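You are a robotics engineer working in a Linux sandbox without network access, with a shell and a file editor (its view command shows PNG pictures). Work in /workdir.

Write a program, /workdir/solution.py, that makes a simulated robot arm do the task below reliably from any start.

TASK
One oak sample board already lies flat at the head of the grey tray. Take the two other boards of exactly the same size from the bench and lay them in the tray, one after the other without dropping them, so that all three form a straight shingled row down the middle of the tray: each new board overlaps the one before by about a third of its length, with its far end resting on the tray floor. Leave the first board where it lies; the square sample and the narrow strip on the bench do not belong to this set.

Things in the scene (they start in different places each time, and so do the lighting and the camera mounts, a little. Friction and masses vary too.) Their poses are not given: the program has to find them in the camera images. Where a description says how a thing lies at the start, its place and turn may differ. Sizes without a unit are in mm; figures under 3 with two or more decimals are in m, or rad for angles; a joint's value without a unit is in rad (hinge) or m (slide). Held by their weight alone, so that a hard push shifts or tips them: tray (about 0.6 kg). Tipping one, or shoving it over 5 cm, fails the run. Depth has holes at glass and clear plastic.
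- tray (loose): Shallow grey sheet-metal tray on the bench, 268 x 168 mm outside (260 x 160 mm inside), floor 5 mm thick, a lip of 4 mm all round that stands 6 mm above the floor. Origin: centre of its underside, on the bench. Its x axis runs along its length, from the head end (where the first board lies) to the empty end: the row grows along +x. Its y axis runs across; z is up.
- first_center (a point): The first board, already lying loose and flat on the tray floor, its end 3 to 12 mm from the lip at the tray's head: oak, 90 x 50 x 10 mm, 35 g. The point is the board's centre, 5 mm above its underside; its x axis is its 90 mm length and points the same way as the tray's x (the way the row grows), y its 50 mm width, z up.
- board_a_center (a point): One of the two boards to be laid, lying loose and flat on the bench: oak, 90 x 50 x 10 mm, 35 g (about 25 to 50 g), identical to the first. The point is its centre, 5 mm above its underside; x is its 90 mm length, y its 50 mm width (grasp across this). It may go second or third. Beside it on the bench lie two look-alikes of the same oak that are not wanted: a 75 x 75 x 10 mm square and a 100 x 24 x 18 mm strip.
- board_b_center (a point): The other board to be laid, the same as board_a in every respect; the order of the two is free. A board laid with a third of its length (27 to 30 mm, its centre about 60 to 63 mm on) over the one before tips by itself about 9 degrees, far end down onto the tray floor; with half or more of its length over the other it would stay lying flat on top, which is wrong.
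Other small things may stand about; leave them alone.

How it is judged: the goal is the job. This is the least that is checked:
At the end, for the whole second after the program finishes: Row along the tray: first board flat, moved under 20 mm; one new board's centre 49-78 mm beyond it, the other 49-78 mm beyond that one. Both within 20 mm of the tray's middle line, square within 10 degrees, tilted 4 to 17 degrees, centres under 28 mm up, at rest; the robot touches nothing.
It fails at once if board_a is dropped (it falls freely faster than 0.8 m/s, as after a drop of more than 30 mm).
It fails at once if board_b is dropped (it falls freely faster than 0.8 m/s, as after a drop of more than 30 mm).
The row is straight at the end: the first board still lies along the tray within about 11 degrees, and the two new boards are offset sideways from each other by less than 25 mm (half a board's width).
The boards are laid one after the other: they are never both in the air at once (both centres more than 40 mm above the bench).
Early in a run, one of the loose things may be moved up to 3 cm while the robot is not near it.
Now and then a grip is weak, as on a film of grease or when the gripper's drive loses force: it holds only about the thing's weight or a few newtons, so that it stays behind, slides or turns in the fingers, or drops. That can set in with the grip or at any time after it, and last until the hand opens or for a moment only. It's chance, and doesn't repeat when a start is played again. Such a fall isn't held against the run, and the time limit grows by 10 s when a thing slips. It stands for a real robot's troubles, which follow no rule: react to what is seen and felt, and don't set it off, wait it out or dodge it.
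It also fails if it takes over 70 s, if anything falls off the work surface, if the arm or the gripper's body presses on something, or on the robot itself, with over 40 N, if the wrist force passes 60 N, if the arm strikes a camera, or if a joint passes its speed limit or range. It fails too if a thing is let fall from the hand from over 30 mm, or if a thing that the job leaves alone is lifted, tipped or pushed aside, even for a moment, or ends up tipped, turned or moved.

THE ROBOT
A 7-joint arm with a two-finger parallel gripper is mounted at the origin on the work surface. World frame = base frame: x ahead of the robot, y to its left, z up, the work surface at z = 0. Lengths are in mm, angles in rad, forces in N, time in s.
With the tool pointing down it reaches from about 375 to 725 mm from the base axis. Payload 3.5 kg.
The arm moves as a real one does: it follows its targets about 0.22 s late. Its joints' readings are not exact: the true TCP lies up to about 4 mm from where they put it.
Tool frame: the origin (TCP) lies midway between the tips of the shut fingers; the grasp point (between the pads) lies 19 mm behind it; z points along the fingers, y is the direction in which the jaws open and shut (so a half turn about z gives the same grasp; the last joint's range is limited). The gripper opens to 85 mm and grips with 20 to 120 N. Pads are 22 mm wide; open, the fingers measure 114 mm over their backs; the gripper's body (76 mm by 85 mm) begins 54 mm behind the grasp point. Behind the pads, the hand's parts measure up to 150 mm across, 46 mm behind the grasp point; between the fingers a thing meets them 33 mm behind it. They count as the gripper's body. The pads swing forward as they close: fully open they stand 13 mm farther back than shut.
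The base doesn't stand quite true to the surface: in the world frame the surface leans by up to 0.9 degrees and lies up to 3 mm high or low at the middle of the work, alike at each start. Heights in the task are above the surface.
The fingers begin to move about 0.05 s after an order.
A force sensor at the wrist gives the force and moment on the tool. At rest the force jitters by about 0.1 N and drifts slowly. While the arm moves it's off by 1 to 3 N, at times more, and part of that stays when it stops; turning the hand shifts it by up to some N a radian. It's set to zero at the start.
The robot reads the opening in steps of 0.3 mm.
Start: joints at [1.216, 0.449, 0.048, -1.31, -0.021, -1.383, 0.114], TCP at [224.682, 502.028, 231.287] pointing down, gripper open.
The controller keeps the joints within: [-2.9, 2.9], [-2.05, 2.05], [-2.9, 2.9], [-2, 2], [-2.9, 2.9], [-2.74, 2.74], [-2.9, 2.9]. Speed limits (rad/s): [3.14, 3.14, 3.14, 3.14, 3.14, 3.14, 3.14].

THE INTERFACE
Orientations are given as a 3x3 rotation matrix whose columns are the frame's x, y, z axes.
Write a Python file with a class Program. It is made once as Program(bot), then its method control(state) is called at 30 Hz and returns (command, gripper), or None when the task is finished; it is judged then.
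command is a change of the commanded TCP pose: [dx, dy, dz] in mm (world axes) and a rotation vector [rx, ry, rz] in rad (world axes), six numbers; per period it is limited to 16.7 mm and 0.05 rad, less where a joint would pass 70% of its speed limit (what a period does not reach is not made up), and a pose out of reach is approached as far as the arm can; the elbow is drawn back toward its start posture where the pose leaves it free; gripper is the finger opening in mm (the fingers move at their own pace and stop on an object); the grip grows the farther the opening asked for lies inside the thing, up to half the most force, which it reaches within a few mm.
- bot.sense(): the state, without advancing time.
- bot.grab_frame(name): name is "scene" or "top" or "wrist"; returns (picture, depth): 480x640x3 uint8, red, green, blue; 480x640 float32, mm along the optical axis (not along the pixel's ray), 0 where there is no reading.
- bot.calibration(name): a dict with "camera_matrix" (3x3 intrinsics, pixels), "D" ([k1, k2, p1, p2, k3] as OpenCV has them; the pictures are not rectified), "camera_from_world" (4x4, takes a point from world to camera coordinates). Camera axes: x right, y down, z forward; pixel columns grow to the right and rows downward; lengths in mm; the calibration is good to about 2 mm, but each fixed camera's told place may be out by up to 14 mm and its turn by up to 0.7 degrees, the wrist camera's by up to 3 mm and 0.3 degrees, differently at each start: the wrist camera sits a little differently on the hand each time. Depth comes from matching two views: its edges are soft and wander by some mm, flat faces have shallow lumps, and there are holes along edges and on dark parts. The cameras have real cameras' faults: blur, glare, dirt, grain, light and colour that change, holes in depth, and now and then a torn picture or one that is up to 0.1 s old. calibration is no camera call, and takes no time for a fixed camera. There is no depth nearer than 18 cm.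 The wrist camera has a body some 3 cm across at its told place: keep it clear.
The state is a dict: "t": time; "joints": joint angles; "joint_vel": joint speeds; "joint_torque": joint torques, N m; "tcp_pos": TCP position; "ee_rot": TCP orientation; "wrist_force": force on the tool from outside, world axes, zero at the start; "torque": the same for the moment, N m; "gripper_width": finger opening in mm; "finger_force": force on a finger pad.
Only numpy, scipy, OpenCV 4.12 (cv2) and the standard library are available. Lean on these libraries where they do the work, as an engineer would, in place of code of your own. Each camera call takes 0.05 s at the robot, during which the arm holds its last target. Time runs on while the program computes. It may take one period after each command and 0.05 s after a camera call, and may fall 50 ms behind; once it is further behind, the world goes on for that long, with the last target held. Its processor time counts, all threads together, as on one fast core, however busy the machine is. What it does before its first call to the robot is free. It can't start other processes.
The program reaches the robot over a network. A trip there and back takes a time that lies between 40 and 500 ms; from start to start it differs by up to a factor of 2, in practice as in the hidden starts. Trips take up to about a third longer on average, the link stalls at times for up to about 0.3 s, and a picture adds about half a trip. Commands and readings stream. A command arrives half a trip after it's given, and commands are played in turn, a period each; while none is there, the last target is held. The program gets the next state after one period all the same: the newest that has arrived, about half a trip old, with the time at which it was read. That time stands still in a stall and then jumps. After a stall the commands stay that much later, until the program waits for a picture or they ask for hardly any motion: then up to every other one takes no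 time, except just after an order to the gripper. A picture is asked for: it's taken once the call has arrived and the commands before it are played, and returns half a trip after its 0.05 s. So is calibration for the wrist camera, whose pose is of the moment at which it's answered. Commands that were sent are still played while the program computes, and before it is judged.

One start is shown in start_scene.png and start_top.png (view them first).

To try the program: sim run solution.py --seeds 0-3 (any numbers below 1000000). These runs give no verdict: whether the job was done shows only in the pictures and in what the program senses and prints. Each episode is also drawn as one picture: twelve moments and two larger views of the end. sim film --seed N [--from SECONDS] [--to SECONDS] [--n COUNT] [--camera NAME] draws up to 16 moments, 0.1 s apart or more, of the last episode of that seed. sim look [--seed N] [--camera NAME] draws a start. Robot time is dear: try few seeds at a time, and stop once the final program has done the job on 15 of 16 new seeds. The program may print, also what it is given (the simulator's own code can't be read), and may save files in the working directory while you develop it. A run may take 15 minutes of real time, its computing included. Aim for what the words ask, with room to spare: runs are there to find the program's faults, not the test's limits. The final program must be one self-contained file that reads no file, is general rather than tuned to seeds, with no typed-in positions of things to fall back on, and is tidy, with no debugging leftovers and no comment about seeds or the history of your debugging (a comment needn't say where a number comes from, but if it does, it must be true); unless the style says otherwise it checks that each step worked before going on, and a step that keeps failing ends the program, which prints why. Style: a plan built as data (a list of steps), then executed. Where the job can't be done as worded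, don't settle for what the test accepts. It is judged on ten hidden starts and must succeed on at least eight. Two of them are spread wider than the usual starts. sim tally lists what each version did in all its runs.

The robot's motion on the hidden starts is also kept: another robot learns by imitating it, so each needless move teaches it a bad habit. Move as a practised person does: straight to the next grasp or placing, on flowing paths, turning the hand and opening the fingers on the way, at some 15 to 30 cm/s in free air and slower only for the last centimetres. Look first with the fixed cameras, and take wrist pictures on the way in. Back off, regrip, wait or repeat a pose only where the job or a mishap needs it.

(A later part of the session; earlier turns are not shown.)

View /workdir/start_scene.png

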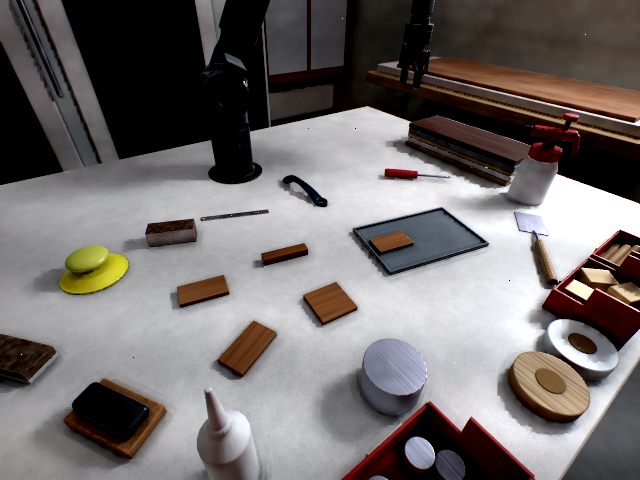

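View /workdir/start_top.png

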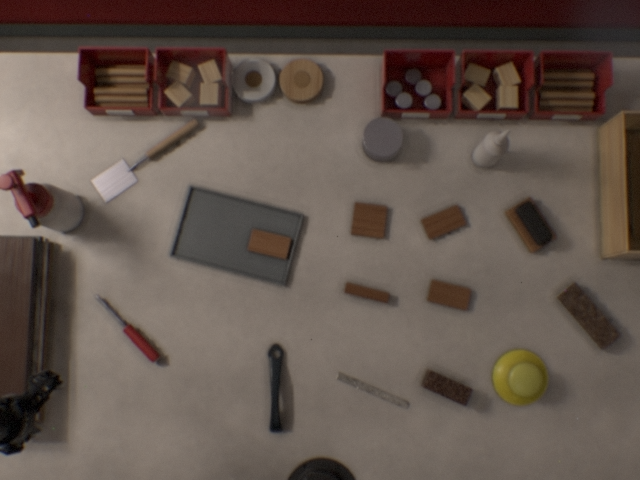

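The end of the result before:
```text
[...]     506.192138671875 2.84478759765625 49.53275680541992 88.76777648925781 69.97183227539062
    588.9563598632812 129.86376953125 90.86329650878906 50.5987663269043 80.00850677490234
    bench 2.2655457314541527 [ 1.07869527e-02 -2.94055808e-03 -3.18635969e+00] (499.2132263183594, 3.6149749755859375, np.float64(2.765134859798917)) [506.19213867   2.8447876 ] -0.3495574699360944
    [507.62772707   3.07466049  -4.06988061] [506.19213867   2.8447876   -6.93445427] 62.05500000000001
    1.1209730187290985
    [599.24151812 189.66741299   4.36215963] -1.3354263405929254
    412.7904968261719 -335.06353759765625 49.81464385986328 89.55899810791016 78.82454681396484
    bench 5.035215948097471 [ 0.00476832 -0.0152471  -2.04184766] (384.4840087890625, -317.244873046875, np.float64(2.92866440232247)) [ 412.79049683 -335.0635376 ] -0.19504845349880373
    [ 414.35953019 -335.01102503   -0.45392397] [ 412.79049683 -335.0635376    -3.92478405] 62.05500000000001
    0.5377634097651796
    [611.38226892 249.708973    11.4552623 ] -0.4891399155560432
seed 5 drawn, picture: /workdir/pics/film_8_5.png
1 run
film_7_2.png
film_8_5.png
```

View /workdir/pics/film_8_5.png

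```bash
cd /workdir; ls dev; cat > dev/t2.py <<'E'
import pickle,glob,sys,numpy as np,cv2
np.set_printoptions(suppress=True,precision=2,linewidth=170)
for j,f in enumerate(sorted(glob.glob('dev/e1_*.pkl'))):
    log,pics=pickle.load(open(f,'rb'))
    ims=[]
    for tag,fr,c,a,b,e in pics[2:]:
        print(tag,a['t'],b['t'],e['t'],a['tcp_pos'],b['tcp_pos'],fr[0].mean())
        if tag!='moving':
            im=fr[0][...,::-1].copy();cv2.putText(im,tag,(5,20),0,.7,(0,255,0));ims.append(im)
    cv2.imwrite('dev/e%d.png'%j,np.vstack([np.hstack(ims[i:i+3]) for i in range(0,12,3)]))
    if j==0:
      for i,(tag,st,p,g) in enumerate(log[:len(log)//2]):
        if i%3==0 and (tag not in('go','touch2','touch') or i%9==0 or st['wrist_force'][2]>2): print(tag,'%.2f'%st['t'],p,st['tcp_pos']-p,st['wrist_force'],st['torque'],g,'%.1f %.1f'%(st['gripper_width'],st['finger_force']))
E
python3 dev/t2.py
```

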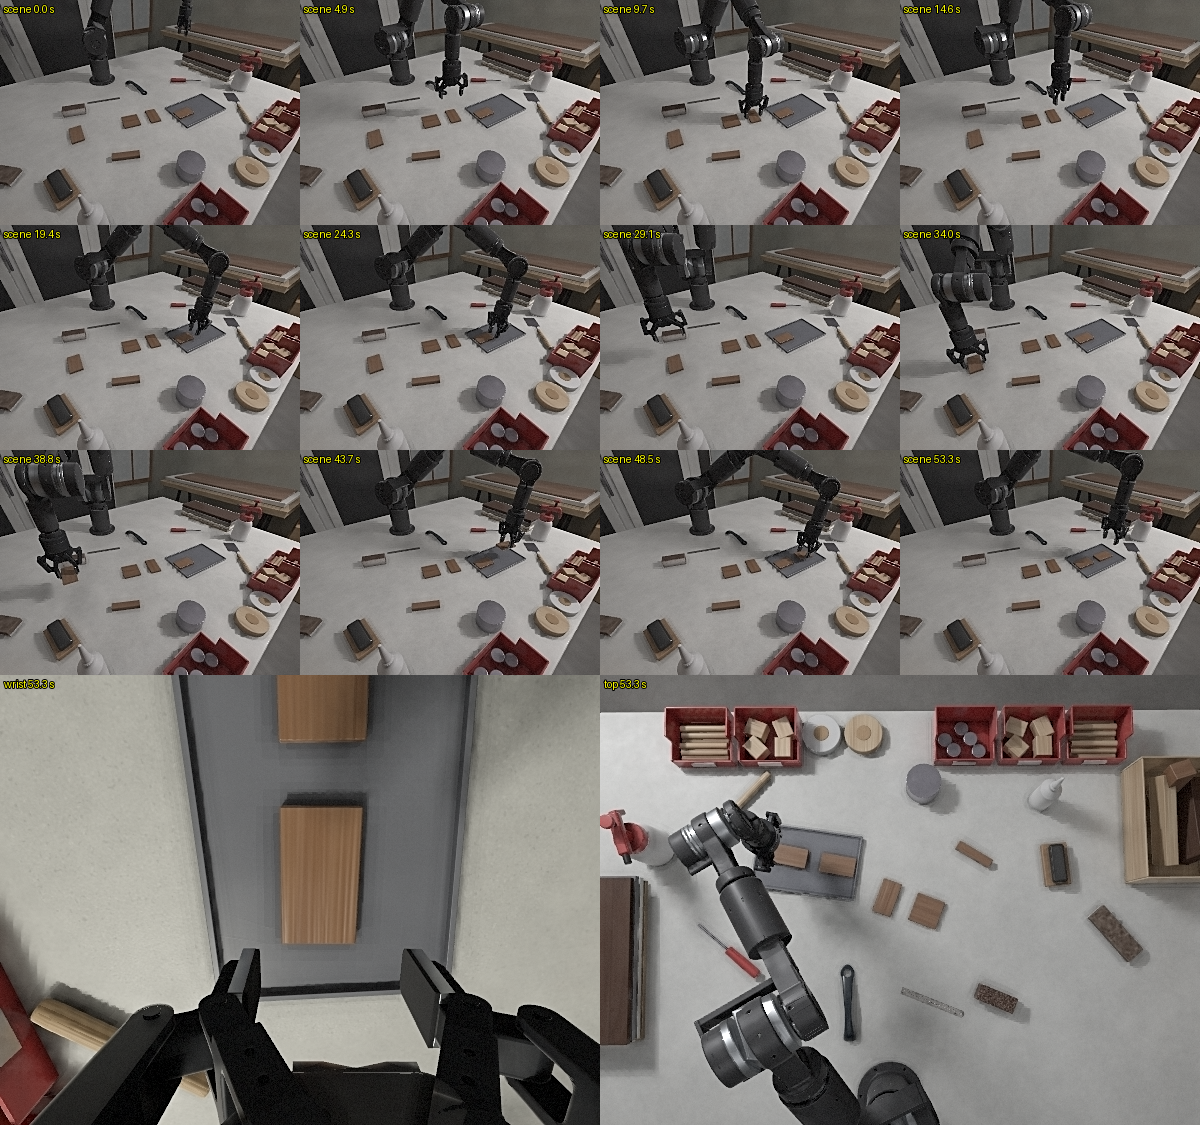

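```text
a.png
b.png
e1_490.pkl
e1_785.pkl
exp1.py
h.png
p_0_543.pkl
p_1_785.pkl
p_2_37.pkl
p_3_832.pkl
p_4_396.pkl
p_5_490.pkl
probe.py
scenes.png
show.py
t0.py
t1.py
tops.png
vis0.py
w.png
moving 4.025 4.2583 4.3333 [468.08  27.79  91.75] [475.57  16.66  87.44] 20.513797743055555
look 4.825 4.9833 5.0417 [478.29  13.29  85.77] [477.85  13.14  86.02] 20.632703993055557
touch 10.8167 11.0917 11.15 [507.63   3.07  -4.07] [507.65   3.1   -4.13] 20.73338433159722
close 12.65 12.8167 12.875 [507.7   3.1   2.2] [507.82   3.13   2.31] 21.036376953125
row 16.175 16.425 16.4917 [574.85  64.29  87.17] [574.7   65.73  86.41] 23.698828125
touch2 24.2917 24.45 24.5083 [599.24 189.67   4.36] [599.24 189.66   4.36] 25.620545789930556
rise 26.5083 26.6583 26.725 [594.28 165.54  85.75] [594.2  165.71  85.97] 25.58861328125
moving 28.7167 29.0167 29.075 [ 392.16 -250.82   86.99] [ 366.39 -301.51   87.16] 19.89953559027778
look 29.575 29.7167 29.7917 [ 362.15 -311.75   85.77] [ 361.76 -311.66   85.98] 20.329534505208333
touch 35.4917 35.75 35.8167 [ 414.36 -335.01   -0.45] [ 414.29 -335.04   -0.58] 23.529905598958333
close 37.1917 37.6583 37.7333 [ 414.14 -334.69    5.79] [ 414.28 -334.8     5.82] 23.70117947048611
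row 42.6333 42.8083 42.8667 [611.68 253.06  86.27] [612.78 252.14  85.75] 25.617288411458333
touch2 49.5 49.6583 49.725 [611.38 249.71  11.46] [611.38 249.69  11.39] 29.494085286458333
rise 51.7333 51.875 51.9333 [615.47 274.29  85.4 ] [615.73 274.45  85.85] 23.834541015625
go 0.00 [223.26 501.63 230.01] [-0.07  0.13  0.04] [0. 0. 0.] [-0.  0.  0.] 85 85.4 0.0
go 0.82 [229.64 489.3  226.35] [-6.17 12.24  4.18] [0.04 0.13 0.19] [-0.    0.01  0.01] 85 85.0 0.0
go 1.12 [245.03 459.53 217.52] [-15.28  31.1   10.03] [-0.56  0.08  1.27] [0.01 0.01 0.  ] 85 85.0 0.0
go 1.43 [267.53 416.   204.61] [-20.96  44.25  14.26] [ 0.08 -0.13 -0.12] [ 0.01  0.   -0.  ] 85 85.0 0.0
go 1.73 [295.24 362.41 188.71] [-26.85  56.43  17.97] [ 0.4  -0.54  0.45] [ 0.01  0.   -0.01] 85 85.0 0.0
go 1.98 [326.23 302.46 170.92] [-34.41  71.55  22.49] [ 0.13 -0.34  1.19] [-0.01 -0.02  0.  ] 85 85.0 0.0
go 2.27 [358.6  239.84 152.35] [-41.09  83.54  26.38] [-0.01 -0.2   0.23] [ 0.01 -0.04 -0.01] 85 85.0 0.0
go 2.63 [390.44 178.24 134.08] [-38.01  79.    25.74] [0.1  0.94 1.26] [ 0.   -0.04 -0.01] 85 85.0 0.0
go 2.92 [419.84 121.37 117.2 ] [-38.12  79.39  25.63] [ 2.66 -0.94 -0.  ] [-0.   -0.05 -0.02] 85 85.0 0.0
go 3.23 [444.89  72.91 102.83] [-33.03  65.46  21.25] [ 1.74 -0.74  1.18] [-0.04 -0.04 -0.01] 85 85.0 0.0
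go 3.53 [463.68  36.57  92.05] [-26.14  50.62  16.82] [ 0.68 -0.64 -0.48] [-0.02 -0.05 -0.02] 85 85.0 0.0
go 3.83 [474.3   16.03  85.96] [-16.18  29.23  11.36] [ 1.59 -1.62 -1.25] [-0.06 -0.06 -0.03] 85 85.0 0.0
moving 4.03 [475.96  12.81  85.  ] [-7.89 14.99  6.75] [ 2.13 -0.76  0.21] [-0.04 -0.06 -0.03] 85 85.0 0.0
moving 4.42 [475.96  12.81  85.  ] [1.06 1.23 1.54] [ 1.63 -0.59  0.38] [-0.03 -0.06 -0.04] 85 85.0 0.0
moving 4.53 [475.96  12.81  85.  ] [1.36 0.75 1.29] [ 0.74 -0.48  0.29] [-0.02 -0.05 -0.04] 85 85.0 0.0
moving 4.62 [475.96  12.81  85.  ] [1.69 0.6  0.92] [ 1.43 -0.29  0.19] [-0.02 -0.07 -0.04] 85 85.0 0.0
moving 4.73 [475.96  12.81  85.  ] [2.35 0.58 0.6 ] [1.24 0.04 0.23] [-0.03 -0.08 -0.04] 85 85.0 0.0
down 4.83 [476.03  12.78  84.82] [2.26 0.51 0.95] [ 0.98 -0.31 -0.19] [-0.04 -0.06 -0.04] 62 85.0 0.0
down 5.15 [477.    12.46  82.3 ] [0.64 0.62 3.9 ] [ 1.   -0.11  0.35] [-0.02 -0.06 -0.04] 62 85.0 0.0
down 5.24 [478.95  11.82  77.23] [-1.33  1.26  8.93] [ 0.93 -0.53  0.27] [-0.02 -0.06 -0.03] 62 75.0 0.0
down 5.34 [481.67  10.93  70.15] [-3.66  2.12 15.36] [ 1.08 -0.15 -0.52] [-0.03 -0.06 -0.04] 62 62.4 0.0
down 5.44 [484.94   9.85  61.61] [-5.46  2.97 22.49] [ 0.92 -0.45 -0.28] [-0.04 -0.06 -0.03] 62 62.1 0.0
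down 5.54 [488.57   8.65  52.17] [-7.35  3.57 27.23] [ 1.3  -0.4  -0.11] [-0.03 -0.06 -0.04] 62 62.1 0.0
down 5.65 [492.34   7.41  42.36] [-8.59  3.84 29.44] [ 0.17 -0.52 -0.37] [-0.05 -0.05 -0.03] 62 62.1 0.0
down 5.75 [496.03   6.19  32.73] [-9.56  3.93 30.53] [1.24 0.42 0.32] [-0.03 -0.06 -0.04] 62 62.1 0.0
down 5.85 [499.45   5.07  23.83] [-10.28   3.76  29.87] [ 1.75 -1.05  1.57] [-0.03 -0.07 -0.04] 62 62.1 0.0
down 5.95 [502.38   4.1   16.2 ] [-10.3    3.41  27.7 ] [ 0.18 -0.64  0.4 ] [-0.02 -0.06 -0.04] 62 62.1 0.0
down 6.04 [504.6    3.37  10.4 ] [-8.77  3.13 25.17] [ 2.04 -1.2  -0.27] [-0.04 -0.08 -0.04] 62 62.1 0.0
down 6.15 [505.92   2.93   6.97] [-6.11  2.44 19.44] [ 0.92 -0.21 -0.21] [-0.03 -0.05 -0.03] 62 62.1 0.0
touch 6.44 [506.19   2.84   6.27] [0.16 0.56 4.14] [ 1.32 -0.08 -0.46] [-0.01 -0.06 -0.04] 62 62.1 0.0
touch 6.74 [506.19   2.84   5.79] [2.28 0.43 2.18] [ 0.91 -0.94  0.12] [-0.05 -0.06 -0.04] 62 62.1 0.0
touch 7.05 [506.19   2.84   4.71] [1.45 0.23 1.35] [ 0.93 -0.64 -0.24] [-0.04 -0.06 -0.03] 62 62.1 0.0
touch 7.35 [506.19   2.84   3.63] [1.44 0.24 2.06] [ 0.92 -0.52 -0.12] [-0.05 -0.05 -0.02] 62 62.1 0.0
touch 7.64 [506.19   2.84   2.55] [1.49 0.26 2.37] [ 1.02 -0.45 -0.26] [-0.04 -0.05 -0.03] 62 62.1 0.0
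touch 7.95 [506.19   2.84   1.47] [1.49 0.26 2.38] [ 0.84 -0.48 -0.24] [-0.04 -0.05 -0.03] 62 62.1 0.0
touch 8.24 [506.19   2.84   0.39] [1.49 0.27 2.42] [ 0.82 -0.39 -0.13] [-0.03 -0.05 -0.03] 62 62.1 0.0
touch 8.55 [506.19   2.84  -0.69] [1.5  0.27 2.76] [ 1.12 -0.25  0.02] [-0.01 -0.06 -0.04] 62 62.1 0.0
touch 8.85 [506.19   2.84  -1.77] [1.54 0.27 2.91] [ 1.03 -0.72  0.27] [-0.02 -0.05 -0.03] 62 62.1 0.0
touch 9.15 [506.19   2.84  -2.85] [1.64 0.28 3.12] [ 0.95 -0.41  0.38] [-0.01 -0.06 -0.04] 62 62.1 0.0
touch 9.45 [506.19   2.84  -3.93] [1.78 0.31 3.41] [ 0.84 -0.52  0.15] [-0.02 -0.06 -0.03] 62 62.1 0.0
touch 9.75 [506.19   2.84  -5.01] [1.84 0.32 3.52] [ 1.07 -0.68  0.18] [-0.02 -0.07 -0.04] 62 62.1 0.0
touch 10.05 [506.19   2.84  -6.09] [1.54 0.27 2.94] [ 1.13 -0.47  0.19] [-0.03 -0.07 -0.04] 62 62.1 0.0
touch 10.24 [506.19   2.84  -6.81] [1.51 0.25 2.99] [ 0.95 -0.15  2.07] [-0.05 -0.05 -0.05] 62 62.1 1.1
touch 10.35 [506.19   2.84  -6.93] [1.49 0.24 3.05] [1.17 0.39 5.71] [-0.1  -0.03 -0.06] 62 62.1 2.9
touch 10.45 [506.19   2.84  -6.93] [1.46 0.23 3.  ] [1.39 0.62 8.22] [-0.13 -0.02 -0.05] 62 62.1 4.2
touch 10.55 [506.19   2.84  -6.93] [1.44 0.23 2.96] [ 1.44  0.58 10.79] [-0.22 -0.02 -0.05] 62 62.1 5.4
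touch 10.65 [506.19   2.84  -6.93] [1.43 0.23 2.92] [ 0.76  0.66 13.8 ] [-0.27  0.13 -0.08] 62 62.1 7.0
touch 10.75 [506.19   2.84  -6.93] [1.43 0.23 2.89] [ 0.16  0.47 17.3 ] [-0.26  0.24 -0.11] 62 62.1 8.6
up 11.18 [506.19   2.84  -6.35] [1.46 0.25 2.21] [-4.08  0.76 30.02] [-0.01  0.94 -0.22] 62 62.1 15.0
up 11.29 [506.19   2.84  -3.98] [ 1.46  0.26 -0.18] [-4.5   0.75 31.52] [ 0.02  1.   -0.23] 62 62.1 15.7
up 11.39 [506.19   2.84  -1.11] [ 1.47  0.26 -3.03] [-4.71  0.52 29.5 ] [-0.02  1.07 -0.24] 62 62.1 14.7
up 11.49 [506.19   2.84   0.78] [ 1.44  0.25 -4.81] [-0.1   0.07 15.38] [-0.24  0.21 -0.11] 62 62.1 7.7
up 11.58 [506.19   2.84   0.93] [ 1.48  0.25 -4.77] [1.47 0.1  1.4 ] [-0.02 -0.07 -0.04] 62 62.1 0.8
up 11.69 [506.19   2.84   0.93] [ 0.99  0.17 -3.33] [ 0.78 -0.6   0.66] [-0.02 -0.07 -0.03] 62 62.1 0.0
up 11.77 [506.19   2.84   0.93] [ 0.8   0.14 -1.9 ] [ 0.41 -0.56 -0.04] [-0.05 -0.03 -0.02] 62 62.1 0.0
close 11.89 [506.19   2.84   0.93] [ 0.81  0.16 -0.33] [ 0.84 -0.85  0.13] [-0.04 -0.05 -0.03] 40 62.1 0.0
close 11.99 [506.19   2.84   0.93] [0.9  0.18 0.32] [ 1.02 -0.42  0.03] [-0.03 -0.06 -0.03] 40 62.1 0.0
close 12.07 [506.19   2.84   0.93] [0.99 0.19 0.64] [ 1.   -0.23 -0.29] [-0.03 -0.06 -0.03] 40 52.6 0.0
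close 12.18 [506.19   2.84   0.93] [1.17 0.35 1.27] [ 1.28 -0.9   0.19] [-0.05 -0.07 -0.04] 40 47.9 61.7
close 12.29 [506.19   2.84   0.93] [1.2  0.24 1.24] [ 0.84 -0.25  1.7 ] [-0.03 -0.04 -0.04] 40 47.9 61.9
close 12.39 [506.19   2.84   0.93] [1.22 0.26 1.18] [ 1.15 -0.67 -0.35] [-0.04 -0.07 -0.04] 40 49.8 9.8
close 12.48 [506.19   2.84   0.93] [1.35 0.23 1.16] [ 1.17 -0.38  0.02] [-0.02 -0.08 -0.04] 40 49.8 2.3
close 12.59 [506.19   2.84   0.93] [1.44 0.24 1.21] [ 1.12 -0.62 -0.28] [-0.04 -0.05 -0.03] 40 49.8 2.3
lift 12.91 [506.19   2.84   2.58] [ 1.63  0.28 -0.3 ] [ 1.14 -0.47 -0.06] [-0.03 -0.07 -0.03] 40 49.8 2.3
lift 13.01 [506.19   2.84  10.36] [ 1.63  0.28 -8.1 ] [ 1.   -0.62  0.1 ] [-0.04 -0.07 -0.03] 40 49.8 2.3
lift 13.11 [506.19   2.84  22.73] [  1.87   0.3  -19.92] [ 0.94 -0.43 -0.95] [-0.05 -0.06 -0.03] 40 49.8 2.2
lift 13.21 [506.19   2.84  37.72] [  0.88   0.19 -31.97] [ 0.99 -0.34 -1.41] [-0.04 -0.08 -0.04] 40 49.8 1.6
lift 13.31 [506.19   2.84  53.38] [ -0.16   0.16 -40.36] [ 0.66 -0.23 -1.24] [-0.04 -0.06 -0.05] 40 43.2 0.0
lift 13.41 [506.19   2.84  67.72] [  0.73   0.35 -43.17] [ 0.61 -0.2   0.05] [-0.03 -0.05 -0.03] 40 40.0 0.0
lift 13.50 [506.19   2.84  78.77] [  1.48   0.51 -41.87] [ 0.99 -0.5   0.03] [-0.03 -0.06 -0.03] 40 40.0 0.0
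lift 13.60 [506.19   2.84  84.57] [  1.78   0.57 -33.79] [0.54 0.43 0.21] [-0.02 -0.07 -0.04] 40 40.0 0.0
carry 13.70 [506.41   3.05  85.  ] [  1.73   0.34 -20.92] [ 0.93 -0.34 -0.56] [-0.03 -0.06 -0.04] 40 40.0 0.0
carry 13.80 [507.51   4.07  85.  ] [  0.65  -0.93 -10.18] [ 0.86 -0.54  0.31] [-0.03 -0.07 -0.04] 40 40.0 0.0
carry 13.91 [509.45   5.88  85.  ] [-1.42 -2.92 -3.45] [ 1.12 -0.52  0.37] [-0.03 -0.05 -0.03] 40 40.0 0.0
carry 14.01 [512.12   8.37  85.  ] [-4.   -5.4  -0.68] [ 1.01 -0.47  0.64] [-0.04 -0.06 -0.03] 40 40.0 0.0
carry 14.10 [515.43  11.46  85.  ] [-6.43 -6.99  0.3 ] [0.11 0.27 0.01] [-0.03 -0.05 -0.03] 40 40.0 0.0
carry 14.20 [519.28  15.05  85.  ] [-8.57 -8.79  0.84] [ 1.04  0.03 -0.17] [-0.04 -0.05 -0.04] 40 40.0 0.0
carry 14.31 [523.56  19.04  85.  ] [-10.06 -10.29   1.59] [ 1.3  -0.03 -0.16] [-0.04 -0.05 -0.03] 40 40.0 0.0
carry 14.40 [528.17  23.35  85.  ] [-11.6  -11.91   2.48] [ 1.54 -0.97  0.7 ] [-0.04 -0.03 -0.03] 40 40.0 0.0
carry 14.51 [533.03  27.87  85.  ] [-12.28 -12.74   3.16] [ 0.91 -0.16  0.04] [-0.03 -0.04 -0.02] 40 40.0 0.0
carry 14.61 [538.01  32.52  85.  ] [-13.15 -13.55   3.25] [ 1.11 -0.41  0.39] [-0.01 -0.06 -0.03] 40 40.0 0.0
carry 14.70 [543.03  37.2   85.  ] [-14.08 -14.42   3.28] [0.78 0.29 0.21] [-0.04 -0.04 -0.  ] 40 40.0 0.0
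carry 14.81 [547.98  41.82  85.  ] [-13.92 -14.26   3.28] [-0.13 -1.4  -0.39] [-0.01 -0.02 -0.01] 40 40.0 0.0
carry 14.90 [552.76  46.28  85.  ] [-14.23 -14.56   3.29] [ 0.37 -1.22 -1.41] [-0.03 -0.03  0.  ] 40 40.0 0.0
carry 15.00 [557.28  50.5   85.  ] [-13.82 -14.16   3.3 ] [ 1.75  0.78 -0.1 ] [-0.01 -0.02  0.01] 40 40.0 0.0
carry 15.10 [561.43  54.36  85.  ] [-13.06 -13.46   3.32] [ 0.61  1.01 -0.21] [-0.02 -0.03  0.  ] 40 40.0 0.0
carry 15.21 [565.11  57.8   85.  ] [-11.59 -12.08   3.34] [-0.83 -0.65 -0.37] [-0.02 -0.01  0.02] 40 40.0 0.0
carry 15.26 [568.21  60.7   85.  ] [-12.41 -12.85   3.35] [-0.98  0.08 -0.31] [-0.   -0.03 -0.01] 40 40.0 0.0
carry 15.40 [570.65  62.97  85.  ] [-8.83 -9.5   3.37] [ 0.66 -0.6  -0.63] [-0.02 -0.01  0.02] 40 40.0 0.0
carry 15.50 [572.32  64.53  85.  ] [-7.6  -8.34  3.37] [-0.49 -0.69 -0.44] [-0.03  0.    0.02] 40 40.0 0.0
carry 15.61 [573.12  65.27  85.  ] [-5.89 -6.83  3.42] [-0.54 -0.04 -0.54] [-0.02 -0.    0.  ] 40 40.0 0.0
carry 15.70 [573.18  65.32  85.  ] [-3.7  -4.79  3.44] [ 0.19 -0.63 -1.27] [-0.03  0.01  0.01] 40 40.0 0.0
carry 15.81 [573.18  65.32  85.  ] [-1.31 -2.54  3.44] [ 0.3  -0.39 -0.26] [ 0.01 -0.    0.01] 40 40.0 0.0
carry 15.90 [573.18  65.32  85.  ] [ 0.28 -1.8   3.44] [-0.57 -0.79 -0.24] [-0.02  0.02  0.01] 40 40.0 0.0
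carry 16.01 [573.18  65.32  85.  ] [ 1.48 -2.24  3.25] [-0.16 -0.53 -0.02] [-0.03  0.02  0.01] 40 40.0 0.0
carry 16.11 [573.18  65.32  85.  ] [ 1.69 -1.68  2.57] [-0.18 -0.2   0.05] [-0.01  0.01  0.01] 40 40.0 0.0
place 16.52 [573.4   66.43  84.69] [1.27 0.72 1.59] [ 0.18 -0.5   0.06] [-0.04 -0.    0.03] 40 40.0 0.0
place 16.62 [574.47  71.84  83.16] [ 0.11 -4.34  3.08] [0.22 0.02 0.1 ] [-0.01 -0.    0.01] 40 40.0 0.0
place 16.72 [576.28  80.98  80.58] [ -1.47 -14.57   5.59] [ 0.16 -0.04  0.06] [-0.01 -0.01  0.  ] 40 40.0 0.0
place 16.82 [578.65  93.    77.19] [ -3.8  -27.09   8.38] [-0.35 -1.83  0.41] [-0.12  0.02  0.02] 40 40.0 0.0
place 16.91 [581.43 107.03  73.24] [ -6.59 -36.06  10.99] [ 0.11 -0.72 -0.29] [-0.04 -0.01  0.02] 40 40.0 0.0
place 17.02 [584.43 122.2   68.96] [ -7.04 -40.7   12.55] [-0.28  0.01  1.84] [-0.04  0.    0.02] 40 40.0 0.0
place 17.12 [587.5  137.67  64.6 ] [ -7.89 -45.44  14.  ] [ 0.5  -1.09 -0.14] [-0.03  0.01  0.01] 40 40.0 0.0
place 17.21 [590.44 152.56  60.4 ] [ -8.51 -47.17  14.72] [ 0.8  -1.14 -0.89] [-0.   -0.02  0.01] 40 40.0 0.0
place 17.32 [593.1  166.01  56.6 ] [ -6.57 -41.42  13.6 ] [-0.17 -0.47  1.71] [ 0.05 -0.05  0.01] 40 40.0 0.0
place 17.41 [595.31 177.17  53.46] [ -6.42 -40.51  13.22] [0.01 0.54 0.82] [ 0.03 -0.02  0.01] 40 40.0 0.0
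place 17.52 [596.89 185.16  51.2 ] [ -4.85 -31.4   10.62] [ 0.04 -0.6   1.14] [ 0.06 -0.01  0.01] 40 40.0 0.0
place 17.62 [597.68 189.13  50.08] [ -3.46 -23.08   8.25] [-0.6  -0.25  0.09] [ 0.09 -0.02  0.  ] 40 40.0 0.0
place 17.71 [597.74 189.42  49.39] [ -1.92 -12.32   5.95] [ 0.22 -0.03 -1.34] [ 0.09 -0.02  0.01] 40 40.0 0.0
place 17.82 [597.74 189.42  46.55] [-1.02 -2.45  6.33] [-0.6   1.02 -0.73] [ 0.16 -0.   -0.  ] 40 40.0 0.0
place 17.93 [597.74 189.42  42.02] [ 0.38 -0.19  9.65] [ 0.56 -0.28 -0.28] [ 0.11 -0.04  0.  ] 40 40.0 0.0
place 18.02 [597.74 189.42  36.53] [ 1.15  0.14 13.91] [0.6  0.15 0.33] [ 0.1  -0.05  0.02] 40 40.0 0.0
place 18.12 [597.74 189.42  30.8 ] [ 1.32 -0.84 16.91] [ 0.19 -0.11  0.36] [ 0.1  -0.    0.01] 40 40.0 0.0
place 18.23 [597.74 189.42  25.56] [ 2.25 -1.61 18.22] [-0.51 -0.07  0.19] [ 0.09 -0.    0.  ] 40 40.0 0.0
place 18.32 [597.74 189.42  21.51] [ 3.47 -2.12 17.85] [-0.25  0.22  0.16] [ 0.1  -0.03  0.  ] 40 40.0 0.0
place 18.42 [597.74 189.42  19.39] [ 2.92 -0.95 14.89] [0.41 0.02 0.25] [ 0.11 -0.03  0.01] 40 40.0 0.0
touch2 18.72 [597.74 189.42  19.23] [1.67 0.19 3.21] [-0.    0.02 -0.11] [ 0.1  -0.03  0.01] 40 40.0 0.0
touch2 19.02 [597.74 189.42  18.63] [0.91 0.03 1.63] [ 0.12  0.26 -0.01] [ 0.09 -0.02  0.  ] 40 40.0 0.0
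touch2 19.32 [597.74 189.42  17.55] [1.02 0.06 2.05] [0.13 0.1  0.03] [ 0.1  -0.02  0.  ] 40 40.0 0.0
touch2 19.62 [597.74 189.42  16.47] [1.37 0.22 2.31] [ 0.19  0.18 -0.08] [ 0.09 -0.03  0.02] 40 40.0 0.0
touch2 19.92 [597.74 189.42  15.39] [1.46 0.25 2.4 ] [ 0.36 -0.21  0.06] [ 0.09 -0.02  0.02] 40 40.0 0.0
touch2 20.23 [597.74 189.42  14.31] [1.48 0.26 2.39] [ 0.23 -0.04  0.17] [ 0.09 -0.02  0.  ] 40 40.0 0.0
touch2 20.52 [597.74 189.42  13.23] [1.48 0.26 2.41] [ 0.33  0.28 -0.07] [ 0.09 -0.03  0.01] 40 40.0 0.0
touch2 20.82 [597.74 189.42  12.15] [1.48 0.27 2.42] [ 0.05 -0.47 -0.09] [ 0.08 -0.02  0.01] 40 40.0 0.0
touch2 21.12 [597.74 189.42  11.07] [1.48 0.27 2.39] [ 0.35 -0.4   0.28] [ 0.08 -0.02  0.02] 40 40.0 0.0
touch2 21.42 [597.74 189.42   9.99] [1.49 0.27 2.42] [ 0.24 -0.07  0.14] [ 0.09 -0.02  0.01] 40 40.0 0.0
touch2 21.73 [597.74 189.42   8.91] [1.48 0.27 2.39] [ 0.26 -0.19  0.  ] [ 0.1  -0.03  0.01] 40 40.0 0.0
touch2 22.02 [597.74 189.42   7.83] [1.49 0.26 2.39] [ 0.22 -0.06  0.06] [ 0.1  -0.04  0.02] 40 40.0 0.0
touch2 22.32 [597.74 189.42   6.75] [1.49 0.27 2.39] [ 0.33  0.12 -0.06] [ 0.11 -0.03 -0.  ] 40 40.0 0.0
touch2 22.62 [597.74 189.42   5.67] [1.48 0.27 2.39] [ 0.05 -0.08 -0.  ] [ 0.11 -0.02  0.  ] 40 40.0 0.0
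touch2 22.93 [597.74 189.42   4.59] [1.49 0.26 2.38] [-0.04  0.01 -0.05] [ 0.1  -0.03  0.01] 40 40.0 0.0
touch2 23.23 [597.74 189.42   3.51] [1.48 0.26 2.4 ] [ 0.   -0.   -0.01] [ 0.11 -0.02  0.01] 40 40.0 0.0
touch2 23.52 [597.74 189.42   2.43] [1.5  0.27 2.54] [-0.11  0.24  0.04] [ 0.1  -0.01 -0.  ] 40 40.0 0.0
touch2 23.72 [597.74 189.42   1.71] [1.54 0.27 2.83] [-0.93 -0.05  3.16] [ 0.04  0.13 -0.02] 40 40.0 1.7
touch2 23.82 [597.74 189.42   1.59] [1.54 0.25 2.89] [-0.9   0.5   5.22] [ 0.06  0.13 -0.01] 40 40.0 2.6
touch2 23.93 [597.74 189.42   1.59] [1.52 0.24 2.83] [-0.64  0.42  6.83] [ 0.04  0.11 -0.02] 40 40.0 3.5
touch2 24.02 [597.74 189.42   1.59] [1.51 0.25 2.8 ] [-0.58  0.27  7.97] [ 0.01  0.09 -0.01] 40 40.0 4.0
touch2 24.12 [597.74 189.42   1.59] [1.51 0.25 2.78] [-0.52  0.31  8.4 ] [ 0.01  0.09 -0.01] 40 40.0 4.3
touch2 24.23 [597.74 189.42   1.59] [1.51 0.26 2.78] [-0.65  0.32  8.58] [-0.01  0.09 -0.02] 40 40.0 4.4
open 24.52 [597.74 189.42   1.59] [1.51 0.25 2.78] [-0.56  0.45  8.94] [ 0.    0.09 -0.01] 62 40.0 4.4
open 24.63 [597.74 189.42   1.59] [1.38 0.24 2.71] [-0.39  0.14  4.59] [ 0.04  0.14 -0.  ] 62 41.3 2.3
open 24.73 [597.74 189.42   1.59] [2.42 1.07 1.59] [0.61 0.56 0.37] [ 0.15 -0.05  0.01] 62 54.5 0.0
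open 24.84 [597.74 189.42   1.59] [2.38 0.81 1.32] [ 0.22 -0.12 -0.24] [ 0.11 -0.04  0.02] 62 62.1 0.0
open 24.93 [597.74 189.42   1.59] [2.4  0.7  1.31] [-0.02 -0.06 -0.31] [ 0.11 -0.04  0.01] 62 62.1 0.0
rise 25.03 [597.68 189.1    2.65] [2.43 0.97 0.26] [ 0.24 -0.07 -0.16] [ 0.1  -0.04  0.01] 62 62.1 0.0
rise 25.14 [597.38 187.6    7.77] [ 2.65  2.43 -4.83] [ 0.34 -0.34 -0.08] [ 0.09 -0.04  0.02] 62 62.1 0.0
rise 25.23 [596.89 185.11  16.22] [  2.89   4.85 -13.35] [ 0.49 -0.33 -0.17] [ 0.09 -0.05  0.02] 62 62.1 0.0
rise 25.33 [596.26 181.94  27.01] [  1.67   7.89 -24.21] [ 0.26  0.24 -0.43] [ 0.12 -0.02 -0.  ] 62 62.1 0.0
rise 25.43 [595.55 178.38  39.13] [  1.37  10.85 -31.02] [ 0.25  0.   -0.2 ] [ 0.1  -0.01  0.  ] 62 62.1 0.0
rise 25.54 [594.83 174.72  51.59] [  2.32  11.71 -34.12] [-0.3   0.44 -0.21] [ 0.07 -0.01  0.01] 62 62.1 0.0
rise 25.64 [594.14 171.25  63.38] [  3.16  11.29 -35.28] [ 1.45  0.08 -1.04] [ 0.08 -0.02  0.  ] 62 62.1 0.0
rise 25.74 [593.55 168.27  73.5 ] [  3.73   9.76 -33.71] [-0.27  0.06  0.6 ] [0.05 0.01 0.01] 62 62.1 0.0
rise 25.83 [593.12 166.08  80.95] [  4.37   7.08 -30.2 ] [-0.15 -1.21 -0.45] [-0.02 -0.01 -0.01] 62 62.1 0.0
moving 4.0167 4.2 4.2833 [ 671.36 -113.81   91.48] [ 679.79 -124.37   88.47] 97.24490017361111
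look 4.7333 5.1083 5.1917 [ 684.19 -125.56   86.25] [ 684.17 -125.75   85.21] 97.79634982638889
touch 10.9917 11.175 11.2667 [695.25 -80.11  -2.4 ] [695.24 -80.12  -2.41] 105.92348198784723
close 12.7583 12.95 13.0333 [695.05 -79.8    3.63] [695.13 -79.93   3.78] 105.70711154513889
row 16.325 16.5167 16.6 [601.84  17.04  86.21] [601.67  17.18  86.25] 120.52150607638889
touch2 22.7 22.875 22.9583 [640.1  137.71  12.31] [640.1  137.72  12.31] 121.44367296006945
rise 24.9417 25.225 25.3083 [632.39 114.34  85.62] [632.37 114.35  86.08] 120.66667426215278
moving 27.2917 27.625 27.7083 [ 563.47 -311.52   87.98] [ 553.18 -370.59   87.42] 107.42450412326389
look 28.1917 28.3583 28.4833 [ 552.27 -379.31   86.27] [ 552.32 -379.63   86.19] 107.07608615451389
touch 34.6917 34.85 34.9333 [ 554.34 -364.02    0.38] [ 554.36 -364.03    0.37] 108.17976888020833
close 36.425 36.6083 36.6917 [ 554.23 -363.83    6.32] [ 554.32 -363.82    6.48] 107.17766927083333
row 41.575 41.9333 42.0167 [658.8  200.93  88.74] [660.05 197.35  84.84] 118.06256293402778
touch2 49.075 49.4083 49.5 [659.05 196.56  12.51] [659.03 196.56  12.45] 125.92964626736111
rise 51.4917 51.675 51.7583 [666.05 220.25  85.64] [666.1  220.37  86.02] 112.053720703125
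```

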